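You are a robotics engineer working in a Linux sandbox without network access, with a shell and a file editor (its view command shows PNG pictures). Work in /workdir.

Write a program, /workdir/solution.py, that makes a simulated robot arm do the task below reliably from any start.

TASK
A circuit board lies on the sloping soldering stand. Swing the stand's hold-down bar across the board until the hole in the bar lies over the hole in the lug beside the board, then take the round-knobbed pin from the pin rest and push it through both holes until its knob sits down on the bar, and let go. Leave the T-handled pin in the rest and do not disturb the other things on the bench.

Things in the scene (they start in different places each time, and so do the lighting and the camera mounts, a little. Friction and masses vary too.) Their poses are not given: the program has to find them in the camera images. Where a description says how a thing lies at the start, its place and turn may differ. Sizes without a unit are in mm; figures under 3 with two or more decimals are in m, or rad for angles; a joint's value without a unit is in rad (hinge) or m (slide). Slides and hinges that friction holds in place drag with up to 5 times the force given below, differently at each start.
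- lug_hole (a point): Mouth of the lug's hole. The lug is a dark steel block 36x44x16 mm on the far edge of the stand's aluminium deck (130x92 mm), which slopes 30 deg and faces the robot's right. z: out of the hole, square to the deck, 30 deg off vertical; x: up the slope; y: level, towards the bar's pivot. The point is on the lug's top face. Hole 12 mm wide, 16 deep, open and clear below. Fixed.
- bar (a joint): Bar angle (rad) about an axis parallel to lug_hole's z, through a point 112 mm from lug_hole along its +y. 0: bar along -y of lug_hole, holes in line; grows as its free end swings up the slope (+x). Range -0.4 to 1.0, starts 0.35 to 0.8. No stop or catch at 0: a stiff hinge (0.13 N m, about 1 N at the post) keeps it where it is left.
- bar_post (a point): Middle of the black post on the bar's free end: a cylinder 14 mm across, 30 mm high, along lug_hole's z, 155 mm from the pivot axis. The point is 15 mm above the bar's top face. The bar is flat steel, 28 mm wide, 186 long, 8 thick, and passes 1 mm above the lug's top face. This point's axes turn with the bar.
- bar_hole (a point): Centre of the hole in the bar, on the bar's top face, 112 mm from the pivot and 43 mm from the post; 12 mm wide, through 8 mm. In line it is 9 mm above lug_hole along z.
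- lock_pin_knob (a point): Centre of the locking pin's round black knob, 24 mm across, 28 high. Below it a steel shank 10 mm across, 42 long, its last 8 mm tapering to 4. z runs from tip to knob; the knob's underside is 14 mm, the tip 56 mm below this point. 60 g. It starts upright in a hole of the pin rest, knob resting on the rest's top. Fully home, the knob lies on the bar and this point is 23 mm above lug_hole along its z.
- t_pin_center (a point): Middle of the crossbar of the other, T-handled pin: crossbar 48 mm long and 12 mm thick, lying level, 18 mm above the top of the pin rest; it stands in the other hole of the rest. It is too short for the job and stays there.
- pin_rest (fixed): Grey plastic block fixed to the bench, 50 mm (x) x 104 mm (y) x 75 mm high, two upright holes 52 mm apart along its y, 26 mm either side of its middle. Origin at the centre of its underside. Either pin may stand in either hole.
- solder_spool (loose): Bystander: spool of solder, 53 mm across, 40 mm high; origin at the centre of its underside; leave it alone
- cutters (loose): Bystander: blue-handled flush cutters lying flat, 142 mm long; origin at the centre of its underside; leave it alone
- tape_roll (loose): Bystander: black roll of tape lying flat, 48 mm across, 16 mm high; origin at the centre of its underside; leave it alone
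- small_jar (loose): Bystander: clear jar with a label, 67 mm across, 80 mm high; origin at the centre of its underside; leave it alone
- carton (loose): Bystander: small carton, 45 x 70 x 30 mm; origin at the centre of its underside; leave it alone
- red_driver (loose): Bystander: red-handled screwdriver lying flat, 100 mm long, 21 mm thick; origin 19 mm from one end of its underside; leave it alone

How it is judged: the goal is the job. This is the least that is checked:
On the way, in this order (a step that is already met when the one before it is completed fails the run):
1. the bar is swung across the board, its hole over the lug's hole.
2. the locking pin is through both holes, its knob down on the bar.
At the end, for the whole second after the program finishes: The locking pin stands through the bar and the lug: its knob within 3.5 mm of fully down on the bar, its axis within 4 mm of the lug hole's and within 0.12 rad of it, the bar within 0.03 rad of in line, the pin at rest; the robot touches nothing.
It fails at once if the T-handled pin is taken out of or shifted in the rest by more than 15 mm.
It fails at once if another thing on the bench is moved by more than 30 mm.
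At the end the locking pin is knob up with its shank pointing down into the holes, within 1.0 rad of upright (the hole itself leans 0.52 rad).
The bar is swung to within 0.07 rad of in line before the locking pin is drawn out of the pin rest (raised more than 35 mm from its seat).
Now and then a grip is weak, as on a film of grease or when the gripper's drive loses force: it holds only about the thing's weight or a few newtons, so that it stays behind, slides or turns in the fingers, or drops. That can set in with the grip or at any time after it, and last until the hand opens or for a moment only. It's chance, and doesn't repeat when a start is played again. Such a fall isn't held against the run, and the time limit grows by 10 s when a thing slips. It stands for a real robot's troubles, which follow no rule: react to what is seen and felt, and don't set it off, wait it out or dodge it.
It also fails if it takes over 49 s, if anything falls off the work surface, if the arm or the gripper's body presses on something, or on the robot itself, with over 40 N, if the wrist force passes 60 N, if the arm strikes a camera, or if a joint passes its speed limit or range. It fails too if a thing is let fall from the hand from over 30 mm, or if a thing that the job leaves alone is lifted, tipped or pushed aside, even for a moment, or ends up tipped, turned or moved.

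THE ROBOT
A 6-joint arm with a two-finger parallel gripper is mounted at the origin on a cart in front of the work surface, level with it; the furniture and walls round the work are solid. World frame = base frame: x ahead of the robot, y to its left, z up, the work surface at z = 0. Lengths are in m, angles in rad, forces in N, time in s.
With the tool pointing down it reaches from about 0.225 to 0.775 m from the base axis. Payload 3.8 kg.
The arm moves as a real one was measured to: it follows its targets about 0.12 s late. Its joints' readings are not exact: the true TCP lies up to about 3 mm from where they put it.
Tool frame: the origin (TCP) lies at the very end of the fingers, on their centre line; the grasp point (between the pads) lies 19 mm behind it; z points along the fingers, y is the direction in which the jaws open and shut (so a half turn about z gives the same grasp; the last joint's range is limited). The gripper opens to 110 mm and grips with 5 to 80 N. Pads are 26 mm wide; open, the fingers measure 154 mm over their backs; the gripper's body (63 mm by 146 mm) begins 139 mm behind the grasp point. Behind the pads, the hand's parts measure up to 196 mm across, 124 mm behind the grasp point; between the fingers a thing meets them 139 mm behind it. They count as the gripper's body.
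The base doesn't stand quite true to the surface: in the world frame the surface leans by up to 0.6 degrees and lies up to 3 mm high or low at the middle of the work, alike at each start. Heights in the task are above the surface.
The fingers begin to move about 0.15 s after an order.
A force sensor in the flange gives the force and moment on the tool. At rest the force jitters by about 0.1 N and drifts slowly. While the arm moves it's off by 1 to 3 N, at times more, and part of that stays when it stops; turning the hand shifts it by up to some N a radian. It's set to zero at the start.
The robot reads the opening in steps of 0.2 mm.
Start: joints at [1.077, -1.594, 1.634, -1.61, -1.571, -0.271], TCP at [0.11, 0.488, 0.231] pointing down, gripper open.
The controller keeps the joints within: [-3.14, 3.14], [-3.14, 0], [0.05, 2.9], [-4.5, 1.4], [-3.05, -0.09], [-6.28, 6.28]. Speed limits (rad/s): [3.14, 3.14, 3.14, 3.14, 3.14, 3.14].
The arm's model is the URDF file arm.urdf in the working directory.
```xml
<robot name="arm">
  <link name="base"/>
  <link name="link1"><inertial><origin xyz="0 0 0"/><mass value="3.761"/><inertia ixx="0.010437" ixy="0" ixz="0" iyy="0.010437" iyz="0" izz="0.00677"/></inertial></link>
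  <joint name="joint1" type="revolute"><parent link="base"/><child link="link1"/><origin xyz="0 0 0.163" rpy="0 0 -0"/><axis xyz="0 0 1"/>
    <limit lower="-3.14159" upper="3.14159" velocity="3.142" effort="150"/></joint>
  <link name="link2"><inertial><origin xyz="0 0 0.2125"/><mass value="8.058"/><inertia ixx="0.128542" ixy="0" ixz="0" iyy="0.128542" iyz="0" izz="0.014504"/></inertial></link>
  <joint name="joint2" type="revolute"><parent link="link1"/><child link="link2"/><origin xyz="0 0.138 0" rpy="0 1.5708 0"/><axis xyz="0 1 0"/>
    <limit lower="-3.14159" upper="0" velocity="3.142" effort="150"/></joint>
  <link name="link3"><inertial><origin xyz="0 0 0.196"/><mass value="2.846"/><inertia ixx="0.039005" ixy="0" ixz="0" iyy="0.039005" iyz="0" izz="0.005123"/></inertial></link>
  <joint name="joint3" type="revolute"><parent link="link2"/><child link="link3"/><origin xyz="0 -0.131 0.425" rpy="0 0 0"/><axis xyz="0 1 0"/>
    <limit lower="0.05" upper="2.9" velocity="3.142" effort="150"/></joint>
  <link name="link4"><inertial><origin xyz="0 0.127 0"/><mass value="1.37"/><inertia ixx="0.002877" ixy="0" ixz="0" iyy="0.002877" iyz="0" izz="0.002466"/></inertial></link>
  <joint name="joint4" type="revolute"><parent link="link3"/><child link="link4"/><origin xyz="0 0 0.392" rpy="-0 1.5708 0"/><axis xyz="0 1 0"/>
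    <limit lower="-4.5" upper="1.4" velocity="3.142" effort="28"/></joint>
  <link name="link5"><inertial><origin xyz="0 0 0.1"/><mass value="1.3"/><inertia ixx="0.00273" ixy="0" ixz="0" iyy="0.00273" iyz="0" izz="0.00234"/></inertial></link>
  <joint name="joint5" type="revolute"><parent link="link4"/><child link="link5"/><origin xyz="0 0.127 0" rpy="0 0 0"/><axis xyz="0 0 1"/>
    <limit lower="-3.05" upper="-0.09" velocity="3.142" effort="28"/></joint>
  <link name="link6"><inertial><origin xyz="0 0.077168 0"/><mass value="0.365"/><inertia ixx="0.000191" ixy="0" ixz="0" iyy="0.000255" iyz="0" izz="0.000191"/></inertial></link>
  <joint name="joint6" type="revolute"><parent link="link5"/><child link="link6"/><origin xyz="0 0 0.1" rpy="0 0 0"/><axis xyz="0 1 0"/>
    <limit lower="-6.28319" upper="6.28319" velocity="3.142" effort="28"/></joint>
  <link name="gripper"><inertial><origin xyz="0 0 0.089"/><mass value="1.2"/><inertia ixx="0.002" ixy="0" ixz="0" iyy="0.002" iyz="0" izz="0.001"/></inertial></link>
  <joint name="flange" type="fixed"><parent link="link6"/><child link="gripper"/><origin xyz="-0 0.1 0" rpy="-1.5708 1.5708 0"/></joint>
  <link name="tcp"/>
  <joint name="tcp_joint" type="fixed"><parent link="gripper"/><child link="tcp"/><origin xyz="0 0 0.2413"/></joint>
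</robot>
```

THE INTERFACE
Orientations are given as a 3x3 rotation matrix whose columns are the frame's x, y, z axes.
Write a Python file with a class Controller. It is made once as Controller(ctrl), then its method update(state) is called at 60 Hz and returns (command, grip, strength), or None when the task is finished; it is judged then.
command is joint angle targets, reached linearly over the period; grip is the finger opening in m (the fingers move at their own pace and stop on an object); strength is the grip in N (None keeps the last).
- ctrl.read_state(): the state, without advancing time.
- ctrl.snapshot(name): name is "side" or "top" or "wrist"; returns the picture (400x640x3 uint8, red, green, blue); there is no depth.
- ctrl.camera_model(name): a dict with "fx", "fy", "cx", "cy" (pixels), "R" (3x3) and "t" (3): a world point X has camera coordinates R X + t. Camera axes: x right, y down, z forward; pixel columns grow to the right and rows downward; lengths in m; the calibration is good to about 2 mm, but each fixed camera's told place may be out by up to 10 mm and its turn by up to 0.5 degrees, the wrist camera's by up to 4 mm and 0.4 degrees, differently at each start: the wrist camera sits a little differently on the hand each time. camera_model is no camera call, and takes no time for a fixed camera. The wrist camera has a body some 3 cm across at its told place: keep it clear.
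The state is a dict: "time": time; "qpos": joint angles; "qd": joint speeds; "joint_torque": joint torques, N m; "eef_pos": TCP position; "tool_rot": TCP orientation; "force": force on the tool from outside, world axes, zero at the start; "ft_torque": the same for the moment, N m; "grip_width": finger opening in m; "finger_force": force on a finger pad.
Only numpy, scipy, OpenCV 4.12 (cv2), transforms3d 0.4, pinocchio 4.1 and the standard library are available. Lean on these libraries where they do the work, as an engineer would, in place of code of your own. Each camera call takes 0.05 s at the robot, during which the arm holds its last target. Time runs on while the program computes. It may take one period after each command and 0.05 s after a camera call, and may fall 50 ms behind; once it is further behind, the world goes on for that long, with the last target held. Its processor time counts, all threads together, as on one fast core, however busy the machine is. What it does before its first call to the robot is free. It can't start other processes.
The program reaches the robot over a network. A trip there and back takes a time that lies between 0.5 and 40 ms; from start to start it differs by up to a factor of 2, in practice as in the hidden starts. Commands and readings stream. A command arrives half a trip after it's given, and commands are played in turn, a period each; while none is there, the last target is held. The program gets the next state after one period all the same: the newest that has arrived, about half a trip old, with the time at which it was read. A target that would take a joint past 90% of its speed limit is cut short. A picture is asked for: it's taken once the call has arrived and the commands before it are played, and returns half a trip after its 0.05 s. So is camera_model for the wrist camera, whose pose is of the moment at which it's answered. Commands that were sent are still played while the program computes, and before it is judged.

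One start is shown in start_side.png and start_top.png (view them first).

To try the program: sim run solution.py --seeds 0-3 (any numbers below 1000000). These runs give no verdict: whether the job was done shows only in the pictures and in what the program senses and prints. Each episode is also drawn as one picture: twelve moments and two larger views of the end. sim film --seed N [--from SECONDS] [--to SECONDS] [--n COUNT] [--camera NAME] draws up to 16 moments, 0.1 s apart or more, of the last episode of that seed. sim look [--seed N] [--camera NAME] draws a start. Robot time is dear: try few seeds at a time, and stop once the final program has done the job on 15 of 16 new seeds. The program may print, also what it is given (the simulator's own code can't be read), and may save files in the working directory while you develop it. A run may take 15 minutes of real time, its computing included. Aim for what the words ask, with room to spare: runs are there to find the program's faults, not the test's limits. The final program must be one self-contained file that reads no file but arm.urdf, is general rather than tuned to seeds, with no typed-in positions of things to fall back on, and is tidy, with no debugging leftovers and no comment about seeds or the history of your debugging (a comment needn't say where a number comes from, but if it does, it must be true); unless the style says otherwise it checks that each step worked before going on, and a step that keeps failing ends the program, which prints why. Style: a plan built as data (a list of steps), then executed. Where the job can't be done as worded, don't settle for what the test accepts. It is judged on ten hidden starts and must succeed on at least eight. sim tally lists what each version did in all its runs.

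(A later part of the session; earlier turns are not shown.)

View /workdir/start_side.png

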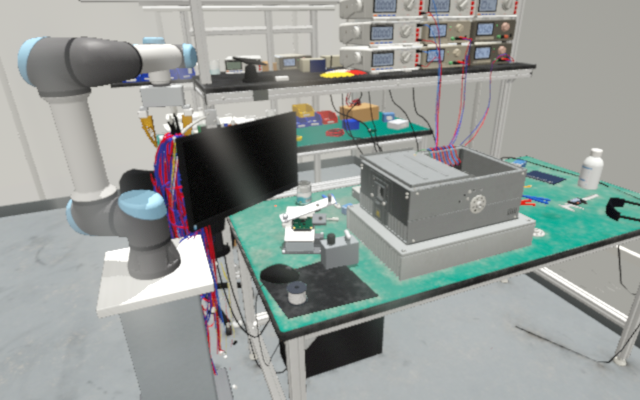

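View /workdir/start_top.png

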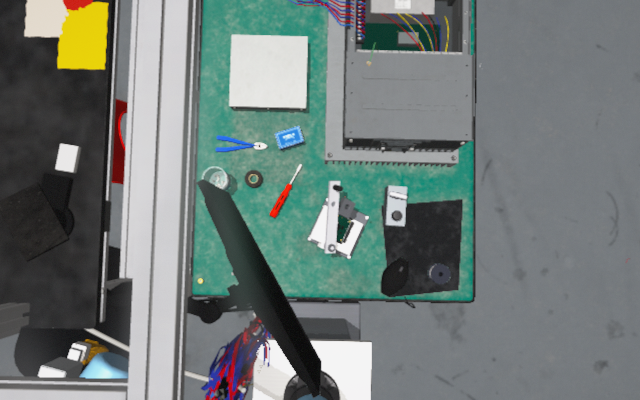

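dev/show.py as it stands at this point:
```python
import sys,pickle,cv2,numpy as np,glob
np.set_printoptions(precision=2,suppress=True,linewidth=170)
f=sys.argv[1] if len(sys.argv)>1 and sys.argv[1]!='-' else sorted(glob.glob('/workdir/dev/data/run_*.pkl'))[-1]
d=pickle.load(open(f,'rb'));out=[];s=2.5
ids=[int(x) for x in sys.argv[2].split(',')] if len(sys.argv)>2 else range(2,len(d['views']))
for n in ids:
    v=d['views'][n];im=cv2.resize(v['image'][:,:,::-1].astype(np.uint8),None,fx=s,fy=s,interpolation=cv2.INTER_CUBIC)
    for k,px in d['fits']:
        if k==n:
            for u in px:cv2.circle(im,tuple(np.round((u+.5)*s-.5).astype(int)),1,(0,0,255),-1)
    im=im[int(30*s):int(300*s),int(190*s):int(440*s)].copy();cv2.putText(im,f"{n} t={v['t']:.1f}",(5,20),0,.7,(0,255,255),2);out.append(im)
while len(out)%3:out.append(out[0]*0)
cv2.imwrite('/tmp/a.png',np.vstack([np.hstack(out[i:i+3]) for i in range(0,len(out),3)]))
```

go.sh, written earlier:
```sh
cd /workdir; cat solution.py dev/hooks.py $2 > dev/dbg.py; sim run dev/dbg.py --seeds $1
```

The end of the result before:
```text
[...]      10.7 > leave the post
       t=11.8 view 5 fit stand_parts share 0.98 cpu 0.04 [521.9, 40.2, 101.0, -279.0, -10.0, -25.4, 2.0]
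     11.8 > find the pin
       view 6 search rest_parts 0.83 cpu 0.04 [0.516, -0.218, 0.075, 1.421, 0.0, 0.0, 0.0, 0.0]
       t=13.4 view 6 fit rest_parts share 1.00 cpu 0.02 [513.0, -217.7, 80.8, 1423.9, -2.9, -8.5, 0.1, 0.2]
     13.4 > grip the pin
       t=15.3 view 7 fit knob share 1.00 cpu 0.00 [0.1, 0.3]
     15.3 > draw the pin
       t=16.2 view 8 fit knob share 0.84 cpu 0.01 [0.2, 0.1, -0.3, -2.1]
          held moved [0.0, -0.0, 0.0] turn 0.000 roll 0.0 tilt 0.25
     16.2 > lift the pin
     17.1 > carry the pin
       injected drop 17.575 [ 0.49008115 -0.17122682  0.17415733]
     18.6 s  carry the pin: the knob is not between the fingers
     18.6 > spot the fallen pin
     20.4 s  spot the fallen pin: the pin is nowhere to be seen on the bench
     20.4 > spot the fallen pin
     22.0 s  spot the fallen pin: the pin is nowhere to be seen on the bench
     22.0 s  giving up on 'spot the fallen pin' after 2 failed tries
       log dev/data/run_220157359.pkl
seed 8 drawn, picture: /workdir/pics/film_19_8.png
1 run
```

```bash
cd /workdir; python3 -c "
import pickle,cv2,numpy as np
d=pickle.load(open('dev/data/run_220157359.pkl','rb'))
a=d['views'][1]['image'][:,:,::-1];b=d['views'][-1]['image'][:,:,::-1]
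cv2.imwrite('/tmp/a.png',np.hstack([cv2.resize(x[130:330,230:490],None,fx=3.5,fy=3.5,interpolation=cv2.INTER_CUBIC) for x in(a,b)]))"; sim film --seed 8 --from 17.6 --to 19.1 --n 16 --camera wrist
```

View /tmp/a.png

```text
picture: /workdir/pics/part_1_8.png
```

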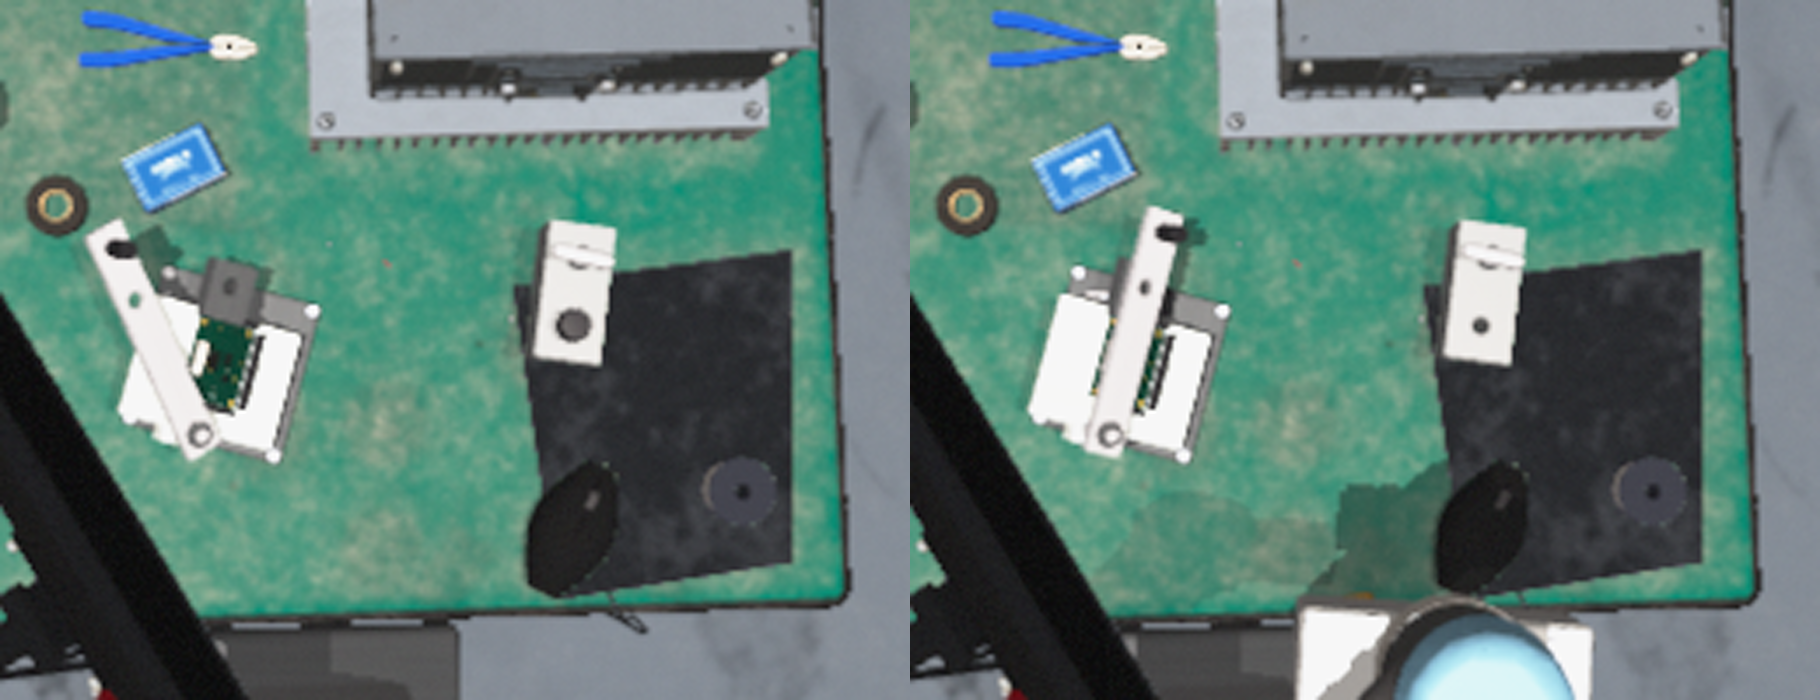

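```bash
cd /workdir; sim film --seed 8 --from 17.7 --to 20.7 --n 12 --camera top; sim tally | tail -8
```

View /workdir/pics/part_1_8.png

```text
picture: /workdir/pics/part_2_8.png
version 4, dev/dbg.py: 1 runs, on seeds 2; peak wrist force 14 N, highest fall 0 mm, largest shift of a thing to be left alone 0 mm
version 5, dev/dbg.py: 4 runs, on seeds 0-1,4-5; peak wrist force 16 N, highest fall 0 mm, largest shift of a thing to be left alone 0 mm
version 6, dev/dbg.py: 3 runs, on seeds 0,21,34; peak wrist force 0 N, highest fall 0 mm, largest shift of a thing to be left alone 0 mm
version 7, dev/dbg.py: 1 runs, on seeds 5; peak wrist force 0 N, highest fall 0 mm, largest shift of a thing to be left alone 0 mm
version 8, dev/dbg.py: 3 runs, on seeds 0,21,34; peak wrist force 12 N, highest fall 0 mm, largest shift of a thing to be left alone 0 mm
version 9, dev/dbg.py: 1 runs, on seeds 5; peak wrist force 3 N, highest fall 83 mm, largest shift of a thing to be left alone 0 mm
version 10, dev/dbg.py: 1 runs, on seeds 8; peak wrist force 4 N, highest fall 84 mm, largest shift of a thing to be left alone 0 mm
The program as it stands hasn't run.
```

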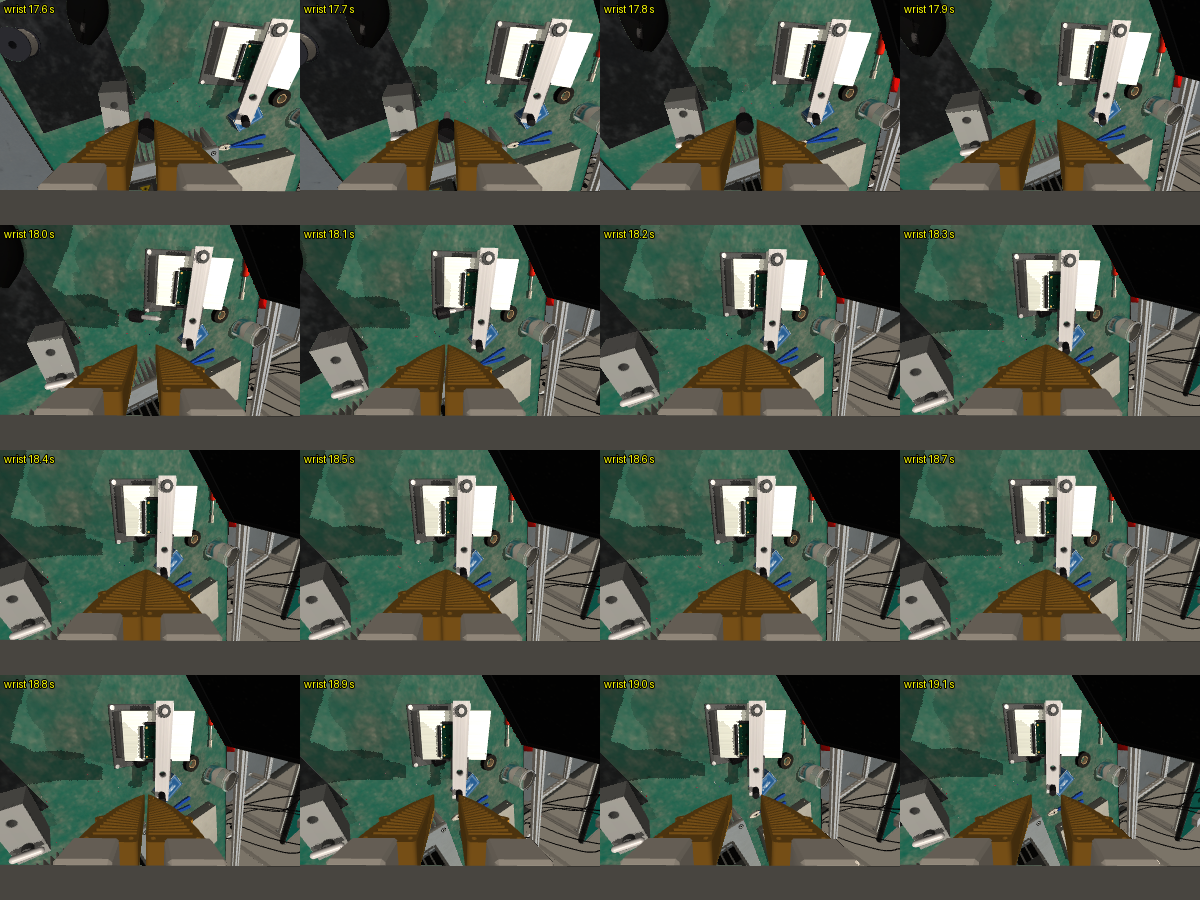

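```bash
cd /workdir; cat > dev/drop2.py <<'E'
_st = [s for s in PLAN if s.name == 'carry the pin'][0]; _a = _st.action
def _topple(job, done=[]):
    if done:
        yield from _a(job); return
    done.append(1); r = job.robot
    T = frame((SPOT[0], SPOT[1], 0.004 + SHANK_LENGTH + 0.008), LEAN) @ inv(job.held)
    yield from r.go(up(0.09) @ T, job.things()); yield from r.move(T); yield from r.settle()
    yield from r.set_fingers(0.07); yield from r.move(up(0.08) @ T)
    raise PinLost('injected topple')
_st.action = _topple
E
(echo "SPOT=(0.49,-0.11);LEAN=(0,0.1,0)"; cat dev/drop2.py) > dev/x.py; bash dev/go.sh 8 dev/x.py | tail -n +24; python3 dev/show.py - 10,11,12,13,14,15,16,17 
```

View /tmp/a.png

```text
     15.6 s  grip the pin: the grip has gone weak
     15.6 > put the pin back
     17.0 > find the pin
       view 8 search rest_parts 0.87 cpu 0.05 [0.513, -0.218, 0.081, 1.424, -0.003, -0.007, 0.0, 0.0]
       t=17.3 view 8 fit rest_parts share 1.00 cpu 0.02 [513.3, -217.6, 80.9, 1425.1, -2.9, -10.2, 0.2, 0.3]
     17.3 > grip the pin
       t=19.3 view 9 fit knob share 1.00 cpu 0.01 [-0.2, 0.2]
     19.3 > draw the pin
     20.2 s  draw the pin: the grip has gone weak
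     20.2 > put the pin back
     22.3 > find the pin
       view 10 search rest_parts 0.88 cpu 0.04 [0.513, -0.218, 0.081, 1.425, -0.003, -0.01, 0.0, 0.0]
       t=22.6 view 10 fit rest_parts share 1.00 cpu 0.02 [512.9, -217.6, 81.5, 1425.7, -3.0, -9.1, 0.3, -0.1]
     22.6 > grip the pin
       t=24.6 view 11 fit knob share 1.00 cpu 0.01 [-0.2, 0.5]
     24.6 > draw the pin
       t=25.5 view 12 fit knob share 0.91 cpu 0.01 [0.1, 0.1, 0.1, -0.9]
          held moved [0.0, -0.0, 0.0] turn 0.000 roll 0.0 tilt 0.25
     25.5 > lift the pin
     30.3 s  carry the pin: injected topple
     30.3 > spot the fallen pin
     32.1 > inspect the fallen pin
       view 14 search lying_parts 0.64 cpu 0.07 [0.579, -0.112, 0.003, -1.767, 0.1]
       t=33.6 view 14 fit lying_parts share 0.35 cpu 0.02 [577.1, -110.5, 3.3, -1809.0, 25.9]
       view 14 search lying_parts 0.82 cpu 0.07 [0.578, -0.116, 0.003, -0.196, 0.1]
       t=33.6 view 14 fit lying_parts share 1.00 cpu 0.02 [577.8, -111.3, 4.7, -5.2, 113.9]
       view 14 search lying_parts 1.13 cpu 0.07 [0.579, -0.111, 0.003, 0.0, 0.1]
       t=33.6 view 14 fit lying_parts share 1.00 cpu 0.01 [577.8, -111.3, 4.7, -4.8, 113.4]
       view 14 search lying_parts 0.55 cpu 0.06 [0.579, -0.112, 0.003, 2.945, 0.1]
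       t=33.6 view 14 fit lying_parts share 0.60 cpu 0.01 [578.6, -111.8, 2.7, 3010.1, -61.0]
     33.6 > pick up the fallen pin
       t=37.3 view 15 fit lying_parts share 0.89 cpu 0.02 [577.6, -111.7, 3.3, 0.0, 71.6]
     39.0 > turn the fallen pin
     44.5 > inspect the fallen pin
       view 16 search lying_parts 0.68 cpu 0.10 [0.39, -0.129, 0.003, -1.767, 0.1]
       t=45.9 view 16 fit lying_parts share 0.40 cpu 0.03 [389.6, -131.5, 3.3, -1817.4, 211.9]
       view 16 search lying_parts 0.70 cpu 0.09 [0.392, -0.13, 0.003, -1.374, 0.1]
       t=45.9 view 16 fit lying_parts share 0.38 cpu 0.02 [393.0, -128.9, 5.1, -1390.1, 57.7]
       view 16 search lying_parts 1.13 cpu 0.09 [0.391, -0.13, 0.003, 0.785, 0.1]
       t=45.9 view 16 fit lying_parts share 1.00 cpu 0.02 [390.5, -130.4, 3.3, 803.8, 55.8]
       view 16 search lying_parts 0.60 cpu 0.09 [0.391, -0.13, 0.003, 2.553, 0.1]
       t=45.9 view 16 fit lying_parts share 0.37 cpu 0.03 [393.9, -129.5, 2.6, 2406.9, 17.2]
     45.9 > pick up the fallen pin
       log dev/data/run_220276972.pkl
     50.1 s  pick up the fallen pin: the fingers did not find the bench
     50.1 > spot the fallen pin
     52.0 > inspect the fallen pin
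       view 18 search lying_parts 0.72 cpu 0.09 [0.389, -0.13, 0.003, -1.767, 0.1]
       t=53.2 view 18 fit lying_parts share 0.32 cpu 0.02 [388.1, -128.8, 1.8, -1755.0, 90.8]
       view 18 search lying_parts 0.76 cpu 0.07 [0.393, -0.13, 0.003, -1.374, 0.1]
       t=53.2 view 18 fit lying_parts share 0.31 cpu 0.04 [392.3, -131.3, 2.9, -1306.3, 114.4]
       view 18 search lying_parts 1.14 cpu 0.09 [0.392, -0.13, 0.003, 0.785, 0.1]
       t=53.2 view 18 fit lying_parts share 1.00 cpu 0.02 [390.3, -130.4, 3.8, 807.1, 84.9]
       view 18 search lying_parts 0.60 cpu 0.08 [0.393, -0.131, 0.003, 2.553, 0.1]
       t=53.2 view 18 fit lying_parts share 0.38 cpu 0.03 [387.7, -129.7, 3.7, 2490.5, 8.9]
     53.2 > pick up the fallen pin
     57.5 s  pick up the fallen pin: the fingers did not find the bench
     57.5 > spot the fallen pin
seed 8 drawn, picture: /workdir/pics/film_20_8.png
1 run
Traceback (most recent call last):
  File "/workdir/dev/show.py", line 7, in <module>
    v=d['views'][n];im=cv2.resize(v['image'][:,:,::-1].astype(np.uint8),None,fx=s,fy=s,interpolation=cv2.INTER_CUBIC)
      ~~~~~~~~~~^^^
IndexError: list index out of range
```

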